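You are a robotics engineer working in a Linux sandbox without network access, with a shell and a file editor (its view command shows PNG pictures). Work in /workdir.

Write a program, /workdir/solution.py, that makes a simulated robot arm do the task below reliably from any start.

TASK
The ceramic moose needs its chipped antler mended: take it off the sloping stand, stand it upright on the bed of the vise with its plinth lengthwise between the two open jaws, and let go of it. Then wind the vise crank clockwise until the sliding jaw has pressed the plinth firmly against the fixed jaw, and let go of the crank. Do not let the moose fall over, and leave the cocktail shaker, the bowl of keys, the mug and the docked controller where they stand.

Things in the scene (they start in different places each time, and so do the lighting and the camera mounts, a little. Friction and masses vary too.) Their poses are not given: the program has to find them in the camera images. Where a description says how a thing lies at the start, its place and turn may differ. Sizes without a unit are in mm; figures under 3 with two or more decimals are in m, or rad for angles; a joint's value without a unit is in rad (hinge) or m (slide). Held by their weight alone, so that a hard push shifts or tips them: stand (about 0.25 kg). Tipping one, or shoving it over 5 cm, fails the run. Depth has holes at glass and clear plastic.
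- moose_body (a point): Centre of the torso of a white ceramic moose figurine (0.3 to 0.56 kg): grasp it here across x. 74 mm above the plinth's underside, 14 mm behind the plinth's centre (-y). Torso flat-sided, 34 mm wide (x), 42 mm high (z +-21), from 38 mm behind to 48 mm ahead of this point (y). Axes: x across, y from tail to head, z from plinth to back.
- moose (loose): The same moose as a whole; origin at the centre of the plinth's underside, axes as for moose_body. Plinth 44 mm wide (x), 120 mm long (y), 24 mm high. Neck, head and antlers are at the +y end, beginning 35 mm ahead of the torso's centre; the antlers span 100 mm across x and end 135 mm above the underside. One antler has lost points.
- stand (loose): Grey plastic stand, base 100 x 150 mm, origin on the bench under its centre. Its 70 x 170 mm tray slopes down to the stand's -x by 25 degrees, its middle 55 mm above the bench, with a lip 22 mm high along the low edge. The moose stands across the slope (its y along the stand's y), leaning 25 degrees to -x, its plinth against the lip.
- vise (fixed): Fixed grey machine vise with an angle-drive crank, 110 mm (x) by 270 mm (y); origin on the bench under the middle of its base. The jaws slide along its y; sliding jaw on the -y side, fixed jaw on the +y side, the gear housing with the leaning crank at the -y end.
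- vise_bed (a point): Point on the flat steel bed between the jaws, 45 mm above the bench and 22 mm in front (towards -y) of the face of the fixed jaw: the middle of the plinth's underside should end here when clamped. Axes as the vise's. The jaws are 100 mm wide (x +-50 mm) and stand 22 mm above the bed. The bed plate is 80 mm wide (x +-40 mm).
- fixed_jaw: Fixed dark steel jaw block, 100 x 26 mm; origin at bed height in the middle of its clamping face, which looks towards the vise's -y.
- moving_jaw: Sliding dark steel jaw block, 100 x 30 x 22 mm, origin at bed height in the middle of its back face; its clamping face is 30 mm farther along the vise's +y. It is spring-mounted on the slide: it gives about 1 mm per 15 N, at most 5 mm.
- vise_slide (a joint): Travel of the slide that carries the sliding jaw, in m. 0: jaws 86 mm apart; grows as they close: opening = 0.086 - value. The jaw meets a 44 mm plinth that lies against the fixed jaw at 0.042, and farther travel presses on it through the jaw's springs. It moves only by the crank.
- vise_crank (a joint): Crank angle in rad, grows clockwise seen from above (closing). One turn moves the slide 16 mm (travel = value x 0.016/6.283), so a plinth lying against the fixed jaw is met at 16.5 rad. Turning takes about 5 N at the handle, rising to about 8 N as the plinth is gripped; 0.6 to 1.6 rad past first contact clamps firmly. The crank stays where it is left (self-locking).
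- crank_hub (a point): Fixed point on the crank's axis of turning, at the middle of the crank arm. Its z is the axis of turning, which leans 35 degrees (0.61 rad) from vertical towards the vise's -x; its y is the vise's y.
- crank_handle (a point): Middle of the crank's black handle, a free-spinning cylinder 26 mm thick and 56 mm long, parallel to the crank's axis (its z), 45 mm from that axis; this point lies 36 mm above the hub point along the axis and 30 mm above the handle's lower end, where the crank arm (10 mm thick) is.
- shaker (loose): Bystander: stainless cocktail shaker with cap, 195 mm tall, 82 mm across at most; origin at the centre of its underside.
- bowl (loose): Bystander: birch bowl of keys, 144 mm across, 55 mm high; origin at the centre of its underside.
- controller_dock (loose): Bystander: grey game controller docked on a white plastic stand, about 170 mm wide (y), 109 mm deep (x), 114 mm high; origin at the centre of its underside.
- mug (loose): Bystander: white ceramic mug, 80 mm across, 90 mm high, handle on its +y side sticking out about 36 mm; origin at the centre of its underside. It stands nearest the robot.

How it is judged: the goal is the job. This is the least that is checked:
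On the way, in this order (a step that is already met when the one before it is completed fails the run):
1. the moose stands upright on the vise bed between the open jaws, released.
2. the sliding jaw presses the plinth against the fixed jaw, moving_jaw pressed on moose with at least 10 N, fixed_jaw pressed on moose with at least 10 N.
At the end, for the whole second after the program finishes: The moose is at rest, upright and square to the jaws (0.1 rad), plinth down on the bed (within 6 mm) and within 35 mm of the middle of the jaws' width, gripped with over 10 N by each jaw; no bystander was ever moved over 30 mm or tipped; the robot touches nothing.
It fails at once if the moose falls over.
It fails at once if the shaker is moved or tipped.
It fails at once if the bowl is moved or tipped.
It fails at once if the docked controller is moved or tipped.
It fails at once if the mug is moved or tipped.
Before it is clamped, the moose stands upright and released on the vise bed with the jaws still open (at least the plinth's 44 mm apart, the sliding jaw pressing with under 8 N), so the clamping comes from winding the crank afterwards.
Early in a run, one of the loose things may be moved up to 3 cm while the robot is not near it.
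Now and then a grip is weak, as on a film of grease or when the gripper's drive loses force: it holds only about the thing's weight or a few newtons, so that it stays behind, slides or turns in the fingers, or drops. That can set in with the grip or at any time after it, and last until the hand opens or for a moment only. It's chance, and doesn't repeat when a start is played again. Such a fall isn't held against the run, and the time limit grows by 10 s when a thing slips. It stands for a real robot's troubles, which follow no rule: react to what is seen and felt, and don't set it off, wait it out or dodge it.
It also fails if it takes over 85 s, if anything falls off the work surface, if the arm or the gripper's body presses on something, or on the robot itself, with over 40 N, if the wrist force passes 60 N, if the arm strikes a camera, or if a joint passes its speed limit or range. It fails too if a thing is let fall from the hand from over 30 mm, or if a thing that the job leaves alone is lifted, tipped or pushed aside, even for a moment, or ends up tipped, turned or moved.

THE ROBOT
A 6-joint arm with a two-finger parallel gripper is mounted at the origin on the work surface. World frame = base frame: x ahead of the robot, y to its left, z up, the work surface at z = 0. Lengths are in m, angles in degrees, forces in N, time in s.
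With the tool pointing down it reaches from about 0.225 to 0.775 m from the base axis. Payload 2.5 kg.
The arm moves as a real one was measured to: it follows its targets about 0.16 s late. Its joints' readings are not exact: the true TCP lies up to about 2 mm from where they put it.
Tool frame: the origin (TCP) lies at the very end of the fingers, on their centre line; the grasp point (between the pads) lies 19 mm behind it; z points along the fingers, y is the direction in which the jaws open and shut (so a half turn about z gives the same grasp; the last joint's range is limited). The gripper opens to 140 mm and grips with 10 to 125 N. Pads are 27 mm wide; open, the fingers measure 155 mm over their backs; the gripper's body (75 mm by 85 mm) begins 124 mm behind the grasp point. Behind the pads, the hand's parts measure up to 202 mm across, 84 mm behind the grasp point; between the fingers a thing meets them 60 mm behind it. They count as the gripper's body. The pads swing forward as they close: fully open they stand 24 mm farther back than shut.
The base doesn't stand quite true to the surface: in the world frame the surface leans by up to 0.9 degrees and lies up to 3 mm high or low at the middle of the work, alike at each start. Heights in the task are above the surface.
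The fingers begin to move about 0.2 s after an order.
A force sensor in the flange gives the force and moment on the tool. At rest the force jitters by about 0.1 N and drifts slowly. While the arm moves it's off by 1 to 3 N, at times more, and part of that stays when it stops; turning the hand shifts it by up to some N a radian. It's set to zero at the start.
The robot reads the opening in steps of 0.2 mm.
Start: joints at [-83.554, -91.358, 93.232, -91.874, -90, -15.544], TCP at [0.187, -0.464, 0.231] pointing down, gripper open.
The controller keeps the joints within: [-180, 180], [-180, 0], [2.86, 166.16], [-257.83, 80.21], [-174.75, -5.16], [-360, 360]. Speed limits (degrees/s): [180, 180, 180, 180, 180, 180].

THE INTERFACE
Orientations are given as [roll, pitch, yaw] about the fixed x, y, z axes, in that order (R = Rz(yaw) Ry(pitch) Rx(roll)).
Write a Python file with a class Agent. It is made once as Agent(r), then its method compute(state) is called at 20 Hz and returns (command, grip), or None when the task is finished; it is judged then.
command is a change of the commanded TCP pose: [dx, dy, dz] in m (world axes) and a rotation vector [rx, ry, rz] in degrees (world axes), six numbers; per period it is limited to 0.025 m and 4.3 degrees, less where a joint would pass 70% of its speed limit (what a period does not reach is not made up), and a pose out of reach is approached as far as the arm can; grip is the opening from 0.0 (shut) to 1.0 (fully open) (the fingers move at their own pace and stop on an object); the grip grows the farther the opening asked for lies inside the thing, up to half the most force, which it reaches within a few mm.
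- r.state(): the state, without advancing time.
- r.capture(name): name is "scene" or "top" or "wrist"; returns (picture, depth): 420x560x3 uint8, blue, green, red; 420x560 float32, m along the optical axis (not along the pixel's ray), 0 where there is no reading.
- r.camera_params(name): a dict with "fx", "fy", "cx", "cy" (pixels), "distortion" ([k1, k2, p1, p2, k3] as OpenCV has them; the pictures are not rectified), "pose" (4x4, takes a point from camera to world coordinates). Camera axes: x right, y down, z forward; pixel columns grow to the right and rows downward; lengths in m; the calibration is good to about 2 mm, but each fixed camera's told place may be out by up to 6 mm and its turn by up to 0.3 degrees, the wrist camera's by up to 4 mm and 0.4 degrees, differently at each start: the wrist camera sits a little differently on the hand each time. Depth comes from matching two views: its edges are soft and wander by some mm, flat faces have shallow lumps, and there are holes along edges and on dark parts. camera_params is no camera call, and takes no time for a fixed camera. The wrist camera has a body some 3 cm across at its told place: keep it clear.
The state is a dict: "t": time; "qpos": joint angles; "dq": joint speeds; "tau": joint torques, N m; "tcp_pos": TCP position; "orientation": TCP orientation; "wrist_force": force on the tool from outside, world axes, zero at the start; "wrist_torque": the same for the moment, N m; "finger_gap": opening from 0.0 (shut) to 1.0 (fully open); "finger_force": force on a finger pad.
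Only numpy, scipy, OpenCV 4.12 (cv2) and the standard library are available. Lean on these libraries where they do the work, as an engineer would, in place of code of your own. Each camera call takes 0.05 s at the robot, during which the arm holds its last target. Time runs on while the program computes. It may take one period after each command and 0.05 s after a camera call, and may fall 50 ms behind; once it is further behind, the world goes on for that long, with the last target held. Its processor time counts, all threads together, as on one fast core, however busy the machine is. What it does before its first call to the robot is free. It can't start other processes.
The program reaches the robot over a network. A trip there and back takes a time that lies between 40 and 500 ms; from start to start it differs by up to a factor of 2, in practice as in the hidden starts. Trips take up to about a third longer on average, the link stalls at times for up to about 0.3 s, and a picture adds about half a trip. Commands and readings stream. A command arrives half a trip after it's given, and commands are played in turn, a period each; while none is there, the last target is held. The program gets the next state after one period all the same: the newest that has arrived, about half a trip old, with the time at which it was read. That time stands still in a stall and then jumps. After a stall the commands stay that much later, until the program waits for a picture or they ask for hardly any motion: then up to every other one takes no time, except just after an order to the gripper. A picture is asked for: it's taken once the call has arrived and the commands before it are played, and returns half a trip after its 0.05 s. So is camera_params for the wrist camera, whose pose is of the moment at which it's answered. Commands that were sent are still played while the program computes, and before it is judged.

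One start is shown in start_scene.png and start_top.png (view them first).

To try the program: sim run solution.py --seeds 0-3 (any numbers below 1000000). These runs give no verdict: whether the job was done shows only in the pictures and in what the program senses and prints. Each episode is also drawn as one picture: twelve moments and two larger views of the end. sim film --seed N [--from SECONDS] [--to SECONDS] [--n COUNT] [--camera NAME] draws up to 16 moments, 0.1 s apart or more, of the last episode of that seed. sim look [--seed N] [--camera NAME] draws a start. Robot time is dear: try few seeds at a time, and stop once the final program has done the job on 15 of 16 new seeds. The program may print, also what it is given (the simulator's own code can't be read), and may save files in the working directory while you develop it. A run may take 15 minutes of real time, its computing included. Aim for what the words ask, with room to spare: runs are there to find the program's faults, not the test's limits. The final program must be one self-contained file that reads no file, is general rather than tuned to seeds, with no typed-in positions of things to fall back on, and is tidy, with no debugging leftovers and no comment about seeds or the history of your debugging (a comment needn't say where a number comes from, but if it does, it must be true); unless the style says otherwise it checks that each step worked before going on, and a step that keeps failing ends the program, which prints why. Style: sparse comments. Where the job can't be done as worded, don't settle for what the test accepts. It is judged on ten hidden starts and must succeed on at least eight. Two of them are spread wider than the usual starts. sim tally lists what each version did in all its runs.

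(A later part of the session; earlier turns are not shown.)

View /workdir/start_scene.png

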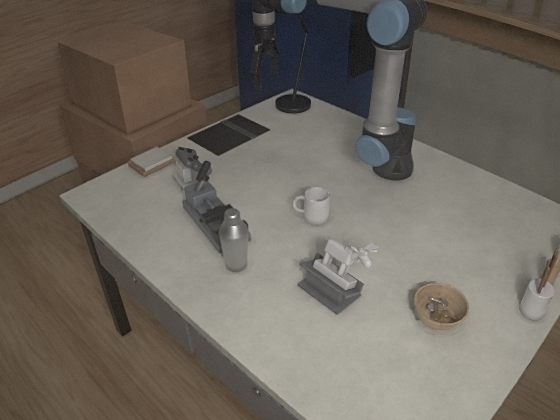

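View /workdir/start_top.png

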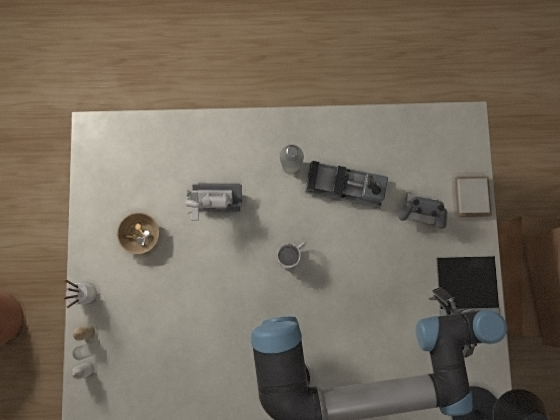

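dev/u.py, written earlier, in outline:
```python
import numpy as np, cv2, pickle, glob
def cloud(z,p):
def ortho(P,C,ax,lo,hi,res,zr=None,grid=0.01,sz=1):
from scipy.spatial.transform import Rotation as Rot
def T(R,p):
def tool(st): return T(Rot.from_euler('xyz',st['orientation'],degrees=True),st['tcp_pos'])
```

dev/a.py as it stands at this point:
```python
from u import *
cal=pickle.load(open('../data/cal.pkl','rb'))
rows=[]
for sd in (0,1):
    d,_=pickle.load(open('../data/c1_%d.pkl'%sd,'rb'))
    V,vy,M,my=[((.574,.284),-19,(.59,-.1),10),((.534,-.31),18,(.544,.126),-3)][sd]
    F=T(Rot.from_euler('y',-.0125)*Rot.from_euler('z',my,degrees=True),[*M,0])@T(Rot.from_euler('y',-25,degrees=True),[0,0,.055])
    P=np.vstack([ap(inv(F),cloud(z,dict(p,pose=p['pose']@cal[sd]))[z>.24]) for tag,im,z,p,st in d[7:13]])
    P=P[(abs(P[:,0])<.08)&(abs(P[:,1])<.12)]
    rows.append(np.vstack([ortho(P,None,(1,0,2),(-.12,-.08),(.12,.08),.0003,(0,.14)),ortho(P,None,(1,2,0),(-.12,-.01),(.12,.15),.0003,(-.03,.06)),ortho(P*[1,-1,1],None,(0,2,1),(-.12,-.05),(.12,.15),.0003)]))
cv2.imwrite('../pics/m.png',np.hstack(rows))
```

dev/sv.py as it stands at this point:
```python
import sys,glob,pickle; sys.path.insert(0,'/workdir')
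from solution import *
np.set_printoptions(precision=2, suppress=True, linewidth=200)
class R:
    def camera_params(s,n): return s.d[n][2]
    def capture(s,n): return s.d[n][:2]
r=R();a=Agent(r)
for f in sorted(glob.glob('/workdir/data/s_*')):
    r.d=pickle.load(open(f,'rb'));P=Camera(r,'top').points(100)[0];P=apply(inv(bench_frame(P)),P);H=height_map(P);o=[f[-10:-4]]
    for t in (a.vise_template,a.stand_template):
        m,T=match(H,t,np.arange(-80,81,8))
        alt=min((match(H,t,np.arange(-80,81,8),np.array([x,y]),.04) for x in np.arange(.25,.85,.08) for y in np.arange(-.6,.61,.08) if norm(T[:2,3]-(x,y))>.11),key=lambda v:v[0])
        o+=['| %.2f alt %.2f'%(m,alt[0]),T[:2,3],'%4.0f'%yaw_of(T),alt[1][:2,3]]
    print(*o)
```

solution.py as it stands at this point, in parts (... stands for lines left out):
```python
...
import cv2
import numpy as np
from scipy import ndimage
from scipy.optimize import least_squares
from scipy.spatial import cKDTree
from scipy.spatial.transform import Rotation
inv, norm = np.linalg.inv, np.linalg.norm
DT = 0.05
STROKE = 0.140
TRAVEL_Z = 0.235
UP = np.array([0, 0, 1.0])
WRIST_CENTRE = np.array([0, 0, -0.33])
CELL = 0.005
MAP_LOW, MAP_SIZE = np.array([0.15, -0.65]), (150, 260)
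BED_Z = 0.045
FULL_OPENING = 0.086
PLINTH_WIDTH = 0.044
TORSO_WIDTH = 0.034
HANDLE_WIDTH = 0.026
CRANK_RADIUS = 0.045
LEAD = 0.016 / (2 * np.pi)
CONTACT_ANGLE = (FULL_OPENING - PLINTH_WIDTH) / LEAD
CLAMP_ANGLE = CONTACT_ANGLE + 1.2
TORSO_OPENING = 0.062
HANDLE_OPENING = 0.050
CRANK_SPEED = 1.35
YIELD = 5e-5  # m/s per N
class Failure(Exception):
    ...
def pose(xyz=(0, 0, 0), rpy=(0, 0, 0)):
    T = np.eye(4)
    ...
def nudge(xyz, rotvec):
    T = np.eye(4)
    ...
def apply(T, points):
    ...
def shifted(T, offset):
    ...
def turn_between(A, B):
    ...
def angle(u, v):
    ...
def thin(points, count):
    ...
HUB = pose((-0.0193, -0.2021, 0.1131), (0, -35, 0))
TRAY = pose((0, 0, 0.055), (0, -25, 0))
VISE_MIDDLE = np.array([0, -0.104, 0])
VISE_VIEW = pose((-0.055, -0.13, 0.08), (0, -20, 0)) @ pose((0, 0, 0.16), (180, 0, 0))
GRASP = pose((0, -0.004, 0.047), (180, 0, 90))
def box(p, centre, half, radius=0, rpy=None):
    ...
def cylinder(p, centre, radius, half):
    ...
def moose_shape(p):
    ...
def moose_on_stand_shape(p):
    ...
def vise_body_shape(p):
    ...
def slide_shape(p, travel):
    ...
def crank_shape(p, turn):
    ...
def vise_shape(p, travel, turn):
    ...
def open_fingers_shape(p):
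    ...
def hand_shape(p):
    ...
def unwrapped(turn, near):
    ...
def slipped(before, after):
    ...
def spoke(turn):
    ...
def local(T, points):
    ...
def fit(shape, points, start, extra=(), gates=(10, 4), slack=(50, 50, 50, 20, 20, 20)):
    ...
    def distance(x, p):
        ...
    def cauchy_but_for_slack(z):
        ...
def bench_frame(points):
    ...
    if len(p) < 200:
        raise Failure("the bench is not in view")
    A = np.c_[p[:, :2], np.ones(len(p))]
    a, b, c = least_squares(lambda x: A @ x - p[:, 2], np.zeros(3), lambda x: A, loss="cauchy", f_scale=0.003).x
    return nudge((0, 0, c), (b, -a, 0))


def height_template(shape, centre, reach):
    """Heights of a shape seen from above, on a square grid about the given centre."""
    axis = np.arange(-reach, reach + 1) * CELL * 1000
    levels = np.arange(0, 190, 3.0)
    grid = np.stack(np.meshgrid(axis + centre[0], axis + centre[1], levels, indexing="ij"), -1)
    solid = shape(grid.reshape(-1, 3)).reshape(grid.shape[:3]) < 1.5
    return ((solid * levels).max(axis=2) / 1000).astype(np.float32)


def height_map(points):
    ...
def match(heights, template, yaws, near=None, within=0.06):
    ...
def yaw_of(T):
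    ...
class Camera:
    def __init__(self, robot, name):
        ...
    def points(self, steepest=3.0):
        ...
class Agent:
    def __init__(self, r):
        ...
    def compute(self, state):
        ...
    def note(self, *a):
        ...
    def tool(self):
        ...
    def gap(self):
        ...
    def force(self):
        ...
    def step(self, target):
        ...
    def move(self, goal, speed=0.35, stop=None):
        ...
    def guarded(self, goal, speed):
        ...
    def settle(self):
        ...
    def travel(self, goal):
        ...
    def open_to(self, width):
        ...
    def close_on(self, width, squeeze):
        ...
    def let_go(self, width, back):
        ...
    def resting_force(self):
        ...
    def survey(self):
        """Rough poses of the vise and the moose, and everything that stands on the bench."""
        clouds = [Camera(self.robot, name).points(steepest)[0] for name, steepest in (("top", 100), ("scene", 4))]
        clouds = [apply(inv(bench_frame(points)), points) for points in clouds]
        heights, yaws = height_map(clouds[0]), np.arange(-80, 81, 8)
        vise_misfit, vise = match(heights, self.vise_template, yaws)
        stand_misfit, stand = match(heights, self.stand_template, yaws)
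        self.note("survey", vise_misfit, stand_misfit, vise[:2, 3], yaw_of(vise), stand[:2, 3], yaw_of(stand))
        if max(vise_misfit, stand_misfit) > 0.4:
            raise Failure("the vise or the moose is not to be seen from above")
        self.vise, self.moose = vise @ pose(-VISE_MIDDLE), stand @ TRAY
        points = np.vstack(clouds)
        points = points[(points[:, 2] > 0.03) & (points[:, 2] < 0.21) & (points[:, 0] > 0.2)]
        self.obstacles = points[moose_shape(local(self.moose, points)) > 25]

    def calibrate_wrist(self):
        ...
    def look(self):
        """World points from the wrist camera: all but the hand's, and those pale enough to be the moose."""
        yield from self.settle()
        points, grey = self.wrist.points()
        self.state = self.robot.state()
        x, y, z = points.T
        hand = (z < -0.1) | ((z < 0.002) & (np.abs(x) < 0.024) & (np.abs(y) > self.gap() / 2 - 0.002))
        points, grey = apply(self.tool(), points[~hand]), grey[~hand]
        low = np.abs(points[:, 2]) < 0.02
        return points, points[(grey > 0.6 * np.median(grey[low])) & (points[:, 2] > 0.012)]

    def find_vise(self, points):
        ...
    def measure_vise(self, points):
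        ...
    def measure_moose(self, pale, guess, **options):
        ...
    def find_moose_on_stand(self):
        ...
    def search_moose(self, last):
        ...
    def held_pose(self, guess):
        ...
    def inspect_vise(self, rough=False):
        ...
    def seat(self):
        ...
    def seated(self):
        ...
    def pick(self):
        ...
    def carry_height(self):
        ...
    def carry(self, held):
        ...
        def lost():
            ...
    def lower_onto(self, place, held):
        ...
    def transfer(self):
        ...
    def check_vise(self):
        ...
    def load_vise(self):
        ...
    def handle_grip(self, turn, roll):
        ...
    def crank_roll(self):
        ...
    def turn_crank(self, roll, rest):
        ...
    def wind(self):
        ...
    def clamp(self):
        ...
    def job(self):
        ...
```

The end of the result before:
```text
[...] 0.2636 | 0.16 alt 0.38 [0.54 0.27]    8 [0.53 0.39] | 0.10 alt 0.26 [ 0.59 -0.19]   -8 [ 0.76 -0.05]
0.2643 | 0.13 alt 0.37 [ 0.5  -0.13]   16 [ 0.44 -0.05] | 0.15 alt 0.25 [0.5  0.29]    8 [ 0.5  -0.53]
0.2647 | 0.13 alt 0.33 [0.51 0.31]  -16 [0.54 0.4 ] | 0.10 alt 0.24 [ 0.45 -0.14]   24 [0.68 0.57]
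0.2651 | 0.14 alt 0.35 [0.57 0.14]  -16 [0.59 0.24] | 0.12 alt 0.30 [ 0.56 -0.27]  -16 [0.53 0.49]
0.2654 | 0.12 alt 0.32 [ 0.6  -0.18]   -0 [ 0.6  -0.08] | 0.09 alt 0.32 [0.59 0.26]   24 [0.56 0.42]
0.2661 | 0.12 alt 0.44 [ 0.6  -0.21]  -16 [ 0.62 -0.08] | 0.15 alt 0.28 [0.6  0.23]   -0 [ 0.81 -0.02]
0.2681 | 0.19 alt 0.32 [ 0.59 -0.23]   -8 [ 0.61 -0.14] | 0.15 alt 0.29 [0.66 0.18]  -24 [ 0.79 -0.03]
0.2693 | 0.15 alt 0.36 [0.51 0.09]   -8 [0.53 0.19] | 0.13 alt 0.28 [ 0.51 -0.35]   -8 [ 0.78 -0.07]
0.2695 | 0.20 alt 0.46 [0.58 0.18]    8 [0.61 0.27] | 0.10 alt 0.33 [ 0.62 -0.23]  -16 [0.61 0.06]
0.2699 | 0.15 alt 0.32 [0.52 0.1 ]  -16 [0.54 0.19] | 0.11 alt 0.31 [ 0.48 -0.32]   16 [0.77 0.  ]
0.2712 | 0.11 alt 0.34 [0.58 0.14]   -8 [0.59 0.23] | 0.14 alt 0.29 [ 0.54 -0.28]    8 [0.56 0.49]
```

```bash
cd /workdir; cat > dev/sv2.py <<'E'
exec(open('/workdir/dev/sv.py').read().split('for f in')[0])
for f in sorted(glob.glob('/workdir/data/s_*')):
    r.d=pickle.load(open(f,'rb'));P,g=Camera(r,'top').points(100);P=apply(inv(bench_frame(P)),P);o=[f[-10:-4]]
    g=g/np.median(g[abs(P[:,2])<.01]);t=a.stand_template
    Q=P.copy();Q[:,2]=np.where(g>.62,P[:,2],np.minimum(P[:,2],.07))
    H=height_map(Q)
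    m,T=match(H,t,np.arange(-80,81,8))
    alt=min((match(H,t,np.arange(-80,81,8),np.array([x,y]),.04) for x in np.arange(.25,.85,.08) for y in np.arange(-.6,.61,.08) if norm(T[:2,3]-(x,y))>.11),key=lambda v:v[0])
    sel=lambda T:np.percentile(g[(norm(P[:,:2]-T[:2,3],axis=1)<.07)&(P[:,2]>.08)],[20,50])
    print(*o,'| %.2f alt %.2f'%(m,alt[0]),T[:2,3],sel(T),alt[1][:2,3],sel(alt[1]))
E
OMP_NUM_THREADS=1 python3 dev/sv2.py
```

```text
0.2379 | 0.11 alt 0.35 [0.61 0.16] [0.63 0.82] [ 0.65 -0.27] [0.23 0.34]
0.2399 | 0.08 alt 0.35 [ 0.44 -0.16] [0.74 0.87] [0.44 0.17] [0.26 0.44]
0.2404 | 0.11 alt 0.35 [ 0.49 -0.28] [0.7  0.83] [0.49 0.1 ] [0.35 0.46]
0.2406 | 0.08 alt 0.31 [ 0.45 -0.22] [0.79 0.95] [0.55 0.43] [0.5  0.66]
0.2425 | 0.09 alt 0.32 [0.51 0.08] [0.66 0.96] [ 0.72 -0.04] [0.56 0.73]
0.2426 | 0.12 alt 0.36 [0.45 0.23] [0.82 0.99] [0.57 0.42] [0.37 0.55]
0.2434 | 0.10 alt 0.34 [0.49 0.09] [0.81 0.98] [ 0.52 -0.33] [0.3  0.49]
0.2448 | 0.17 alt 0.32 [0.66 0.22] [0.75 0.98] [ 0.67 -0.26] [0.23 0.47]
0.2484 | 0.12 alt 0.32 [ 0.54 -0.3 ] [0.74 0.84] [ 0.73 -0.01] [0.42 0.58]
0.2517 | 0.14 alt 0.34 [0.45 0.24] [0.81 1.01] [ 0.47 -0.27] [0.28 0.53]
0.2536 | 0.13 alt 0.35 [0.58 0.3 ] [0.78 1.02] [ 0.65 -0.17] [0.21 0.41]
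0.2552 | 0.16 alt 0.31 [0.46 0.29] [0.73 1.  ] [0.58 0.45] [0.43 0.65]
0.2553 | 0.12 alt 0.35 [ 0.52 -0.29] [0.69 0.88] [0.51 0.05] [0.33 0.56]
0.2636 | 0.10 alt 0.32 [ 0.59 -0.19] [0.66 0.8 ] [0.57 0.2 ] [0.28 0.42]
0.2643 | 0.15 alt 0.34 [0.5  0.29] [0.77 0.99] [ 0.5  -0.53] [0.37 0.51]
0.2647 | 0.11 alt 0.27 [ 0.45 -0.14] [0.79 0.9 ] [0.68 0.57] [0.43 0.66]
0.2651 | 0.14 alt 0.33 [ 0.56 -0.27] [0.64 0.83] [0.53 0.49] [0.54 0.65]
0.2654 | 0.09 alt 0.35 [0.59 0.26] [0.85 0.98] [ 0.62 -0.24] [0.42 0.53]
0.2661 | 0.15 alt 0.35 [0.6  0.23] [0.86 1.02] [ 0.81 -0.01] [0.42 0.56]
0.2681 | 0.15 alt 0.33 [0.66 0.18] [0.82 0.97] [ 0.79 -0.03] [0.44 0.59]
0.2693 | 0.14 alt 0.34 [ 0.51 -0.35] [0.66 0.77] [0.52 0.03] [0.28 0.49]
0.2695 | 0.11 alt 0.35 [ 0.62 -0.22] [0.73 0.88] [0.61 0.1 ] [0.36 0.55]
0.2699 | 0.11 alt 0.34 [ 0.48 -0.32] [0.76 0.88] [0.52 0.04] [0.36 0.55]
0.2712 | 0.15 alt 0.33 [ 0.54 -0.28] [0.66 0.77] [0.56 0.49] [0.49 0.63]
```

```bash
cd /workdir; python3 - <<'E'
s=open('solution.py').read()
def rep(a,b):
    global s
    assert s.count(a)==1,a
    s=s.replace(a,b)
a=s.index('        clouds = [Camera'); b=s.index('        self.note("survey"')
s=s[:a]+'''        top, grey = Camera(self.robot, "top").points(steepest=100)
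        side, _ = Camera(self.robot, "scene").points(steepest=4)
        top, side = (apply(inv(bench_frame(points)), points) for points in (top, side))
        dark_flattened = np.c_[top[:, :2], np.where(is_pale(top, grey), top[:, 2], np.minimum(top[:, 2], 0.07))]
        yaws = np.arange(-80, 81, 8)
        vise_misfit, vise = match(height_map(top), self.vise_template, yaws)
        stand_misfit, stand = match(height_map(dark_flattened), self.stand_template, yaws)
'''+s[b:]
rep("np.vstack(clouds)","np.vstack([top, side])")
rep('''        low = np.abs(points[:, 2]) < 0.02
        return points, points[(grey > 0.6 * np.median(grey[low])) & (points[:, 2] > 0.012)]''','''        return points, points[is_pale(points, grey) & (points[:, 2] > 0.012)]''')
rep('''def height_template(''','''def is_pale(points, grey):
    """Which points are nearly as bright as the bench, as the white moose is."""
    return grey > 0.6 * np.median(grey[np.abs(points[:, 2]) < 0.02])


def height_template(''')
open('solution.py','w').write(s)
E
cat > dev/fault.txt <<'E'

Logged = Agent
class Agent(Logged):
    n = None
    def compute(s, st):
        o = super().compute(st)
        if o is None: return o
        c, g = o
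        if 'lift' in FAULT and s.n != -1:
            if abs(g * 140 - 26) < .1 and (s.n or st['finger_force'] > 30): s.n = 1; g = 33.9 / 140
            elif s.n: s.n = -1
        if 'drop' in FAULT and abs(g * 140 - 26) < .1:
            if s.n is None and np.linalg.norm(s.target[:2, 3] - s.moose[:2, 3]) > DIST: s.n = 5; s.note('inject drop')
            if s.n: s.n -= 1; g = 42 / 140
        if 'crank' in FAULT and s.trace and s.trace[-1][1] > 12.3:
            if not hasattr(s, 'm'): s.m = 12; s.note('inject crank')
            if s.m: s.m -= 1; g = 30 / 140
        return c, g
E
cat > dev/gof.sh <<'E'
cd /workdir; (cat solution.py dev/wrap.txt; echo "FAULT='$2'; DIST=${3:-0.15}"; cat dev/fault.txt) > dev/faulty.py; sim run dev/faulty.py --seeds $1
E
bash dev/gof.sh 27 lift,crank; bash dev/gof.sh 18 drop 0.16
```

```text
seed 27: ran (52.35 s, 1.12 s of it while the program computed)
  peaks (forces smoothed over 0.04 s; joint_speed as a share of its limit): {'wrist_N': 13.96, 'joint_speed': 0.55}
  printed:
      0.0 survey 0.1103 0.0938 [ 0.55 -0.3 ] -8.0 [0.51 0.08] -16.0
      0.0 cal [-0.33  2.57  1.93] 0.9473
      3.5 vise [ 560.46 -195.08   -0.36] [-0.55 -1.01 -6.42] travel 23.229 21.653 crank 8.5031 12319 441
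      6.5 moose [507.39  88.01  51.38] [  0.85 -25.86 -14.59] 4661 5189
      8.2 moose [506.98  86.97  51.66] [  0.31 -25.81 -14.51] 3937 4485
     10.7 closed 0.0328 63.7396
     12.0 moose [501.44  87.79  66.38] [  0.2  -25.78 -14.48] 3774 4137
     12.0 held [ 0.04 -0.43 -0.  ] [-0.08 -0.05  0.02] [-4.39  4.28 -5.17] 4.5117
     12.0 carry 0.151
     16.0 moose [ 555.4  -221.71   94.37] [  0.92  -0.6  -96.46] 4711 4956
     16.0 held [ 0.12 -0.53 -0.1 ] [-0.11 -0.12 -0.01] [-0.98  3.89 -3.71] 4.3162
     18.8 down -0.8 [-1.19  0.45  6.94]
     22.3 vise [ 560.27 -196.39   -0.13] [-0.48 -1.07 -6.41] travel 25.1768 21.6282 crank 8.4934 8642 457
     22.3 moose [ 556.51 -222.76   45.14] [  1.29  -0.41 -96.29] 5209 5333
     22.3 placed [  0.05 -27.01  45.06] 0.2308 0.1306
     22.3 room [-9.71 -2.49 -2.64  4.71  6.56]
     27.3 closed 0.0248 20.3883
     27.3 wind [0.66 0.68 1.95]
     30.4 inject crank
    The grip on the crank's handle gave way.
     31.4 wound [ 0.94 -0.41 -0.64]
     36.3 vise [ 558.93 -196.07   -0.18] [-0.51 -0.94 -6.08] travel 37.267 31.4549 crank 12.3523 9838 530
     36.3 moose [ 556.43 -223.09   45.12] [  1.27  -0.62 -96.46] 5231 5368
     36.3 placed [  1.13 -27.53  45.04] 0.3487 -0.3673
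     36.3 room [-13.39 -11.99 -13.53 -11.59 -11.59]
     41.4 closed 0.0248 21.8953
     41.4 wind [-12.84   3.61   3.51]
     46.4 wound [ 5.22 -5.29  0.96]
     50.7 vise [ 559.67 -196.07   -0.16] [-0.5  -1.1  -6.23] travel 45.8196 44.9111 crank 17.6366 10229 567
     50.7 moose [ 557.2  -216.72   45.03] [  1.24  -0.4  -95.9 ] 5256 5386
     50.7 placed [  0.64 -21.19  45.  ] 0.1803 0.3367
    The moose is clamped, the crank 1.14 rad past first contact.
    tag 0.2425
seed 27 drawn, picture: /workdir/pics/film_37_27.png
1 run
seed 18: ran (50.95 s, 1.51 s of it while the program computed)
  peaks (forces smoothed over 0.04 s; joint_speed as a share of its limit): {'wrist_N': 14.86, 'joint_speed': 0.61}
  printed:
      0.0 survey 0.1222 0.1324 [ 0.65 -0.12] -16.0 [0.58 0.3 ] 8.0
      0.0 cal [-2.65  0.86 -2.66] 0.9387
      4.4 vise [676.8  -25.79   1.91] [  0.03  -0.75 -16.2 ] travel 22.7617 21.1628 crank 8.3106 12394 378
      7.6 moose [583.1  285.25  52.52] [  0.35 -25.67   5.76] 3897 4513
      9.2 moose [583.38 284.43  52.66] [ -0.28 -25.72   5.58] 6788 7800
     11.6 closed 0.0328 63.5042
     12.8 moose [577.71 283.1   66.74] [ -0.47 -25.49   5.44] 3796 4187
     12.8 held [-0.15 -0.76 -0.27] [-0.23  0.12 -0.14] [ 5.73 -3.16 -4.29] 62.972
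     12.8 carry 0.1438
     14.6 inject drop
    The moose has dropped from the fingers; looking for it.
     18.4 moose [574.57  50.08   0.82] [  0.82  -0.32 -37.64] 3160 3194
     18.4 placed [-119.34   44.35    0.46] 0.6304 68.5514
     20.7 moose [574.95  50.08   0.32] [  0.76  -0.46 -37.47] 7471 7729
     23.2 closed 0.0328 62.7947
     24.4 moose [575.5   48.51  15.35] [  0.64  -0.44 -37.45] 5035 5305
     24.4 held [-0.08 -0.47 -0.47] [-0.08 -0.05  0.02] [ 3.19 -4.37 -5.62] 62.093
     24.4 carry 0.115
     27.8 moose [667.12 -52.48  96.32] [   0.67   -0.05 -106.26] 4539 4807
     27.8 held [ 0.2  -0.65 -0.39] [-0.09 -0.13 -0.04] [ 0.48 -3.13 -5.27] 61.949
     30.6 down -0.8 [-1.4   0.11  6.01]
     34.0 vise [676.07 -27.73   1.86] [  0.01  -0.86 -16.19] travel 24.6095 21.2207 crank 8.3333 8326 403
     34.0 moose [667.15 -51.76  46.69] [   0.9    -0.02 -106.46] 5159 5213
     34.0 placed [ -1.2  -25.56  44.85] 0.0544 -0.2753
     34.0 room [29.95 41.11]
     38.0 closed 0.0248 19.324
     38.0 wind [-0.96 -0.23  1.07]
     46.0 wound [ 6.91 -3.36  0.14]
     49.4 vise [676.72 -26.18   1.99] [  0.05  -0.93 -16.22] travel 46.6625 44.9354 crank 17.6461 10212 574
     49.4 moose [668.75 -46.22  46.68] [   0.87    0.07 -106.16] 5214 5278
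     49.4 placed [ -1.34 -21.43  44.74] 0.0577 0.0526
    The moose is clamped, the crank 1.15 rad past first contact.
    tag 0.2536
seed 18 drawn, picture: /workdir/pics/film_38_18.png
1 run
```

View /workdir/pics/film_37_27.png

```bash
cd /workdir; cat > dev/rp.py <<'E'
import sys,glob,pickle; sys.path.insert(0,'/workdir'); sys.path.insert(0,'/workdir/dev')
from u import ortho
from solution import *
np.set_printoptions(precision=2, suppress=True, linewidth=200)
class R:
    def camera_params(s,n): return s.par[n]
    def capture(s,n): return s.c[n]
    def state(s): return s.st
r=R();a=Agent(r);a.settle=lambda:iter(())
def run(g):
    try:
        while 1: next(g)
    except StopIteration as e: return e.value
def load(tag):
    log,tr,shots,r.par=pickle.load(open('/workdir/data/r_%s.pkl'%tag,'rb'))
    r.c={x[0]:x[1:3] for x in shots[:3]};a.state=log[0][0];a.survey();a.calibrate_wrist()
    return shots[3:]
def look(x):
    r.c['wrist']=x[1:3];r.st=x[3];return run(a.look())
def viseshots(shots):
    p=shots[0][3]['tcp_pos'];return [x for x in shots if norm(x[3]['tcp_pos']-p)<.025 and x[3]['finger_gap']>.9]
E
cat > dev/a.py <<'E'
from rp import *
sh=viseshots(load('0.2425'));ims=[];a.note=print
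O=None
for i,x in enumerate(sh[:3]):
    P,_=look(x)
    if not i: a.find_vise(P)
    a.measure_vise(P);L=local(a.vise,P)/1e3
    ims.append(np.vstack([ortho(L[L[:,2]>.02],None,(1,0,2),(-.42,-.16),(.04,.1),.0008,(0,.2)),ortho(L[abs(L[:,0])<.03],None,(1,2,0),(-.42,0),(.04,.2),.0008)]))
L=local(a.vise,a.obstacles)/1e3
ims.append(np.vstack([ortho(L[L[:,2]>.02],None,(1,0,2),(-.42,-.16),(.04,.1),.0008,(0,.2),sz=2),ortho(L[abs(L[:,0])<.16],None,(1,2,0),(-.42,0),(.04,.2),.0008,sz=2)]))
cv2.imwrite('/workdir/pics/m.png',np.vstack([np.hstack(ims[:2]),np.hstack(ims[2:])]))
E
cd dev; python3 a.py
```

View /workdir/pics/m.png

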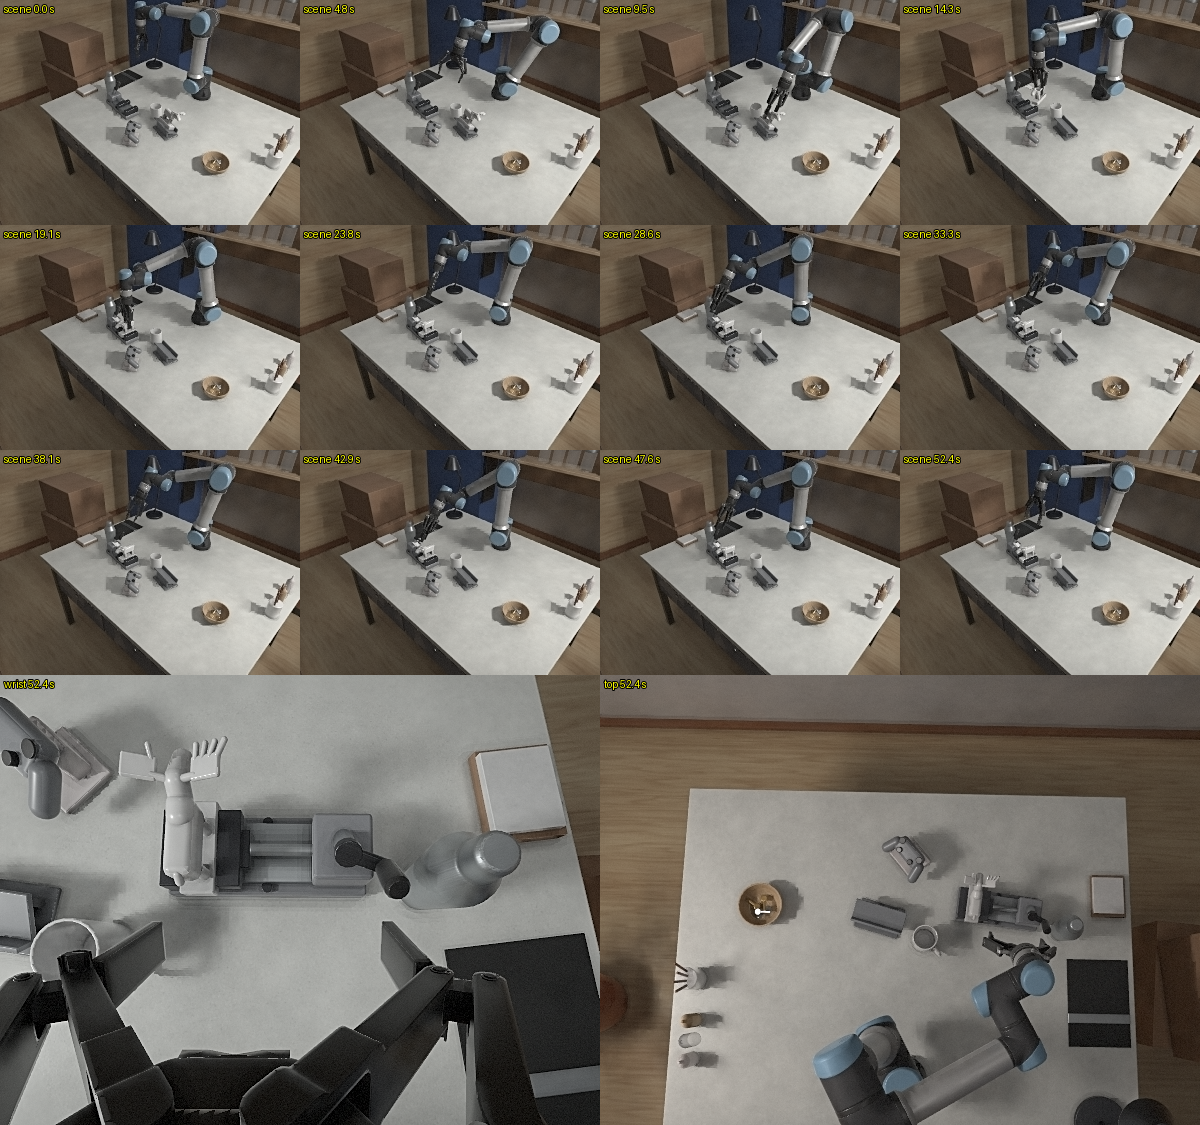

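```text
vise [ 560.46 -195.08   -0.36] [-0.55 -1.01 -6.42] travel 23.22903244530413 21.653007620375714 crank 8.503116208537019 12319 441
vise [ 560.27 -196.39   -0.13] [-0.48 -1.07 -6.41] travel 25.176797646956405 21.628195594509997 crank 8.493372548764466 8642 457
vise [ 558.93 -196.07   -0.18] [-0.51 -0.94 -6.08] travel 37.26697838171067 31.45492260943729 crank 12.35231922363046 9838 530
```

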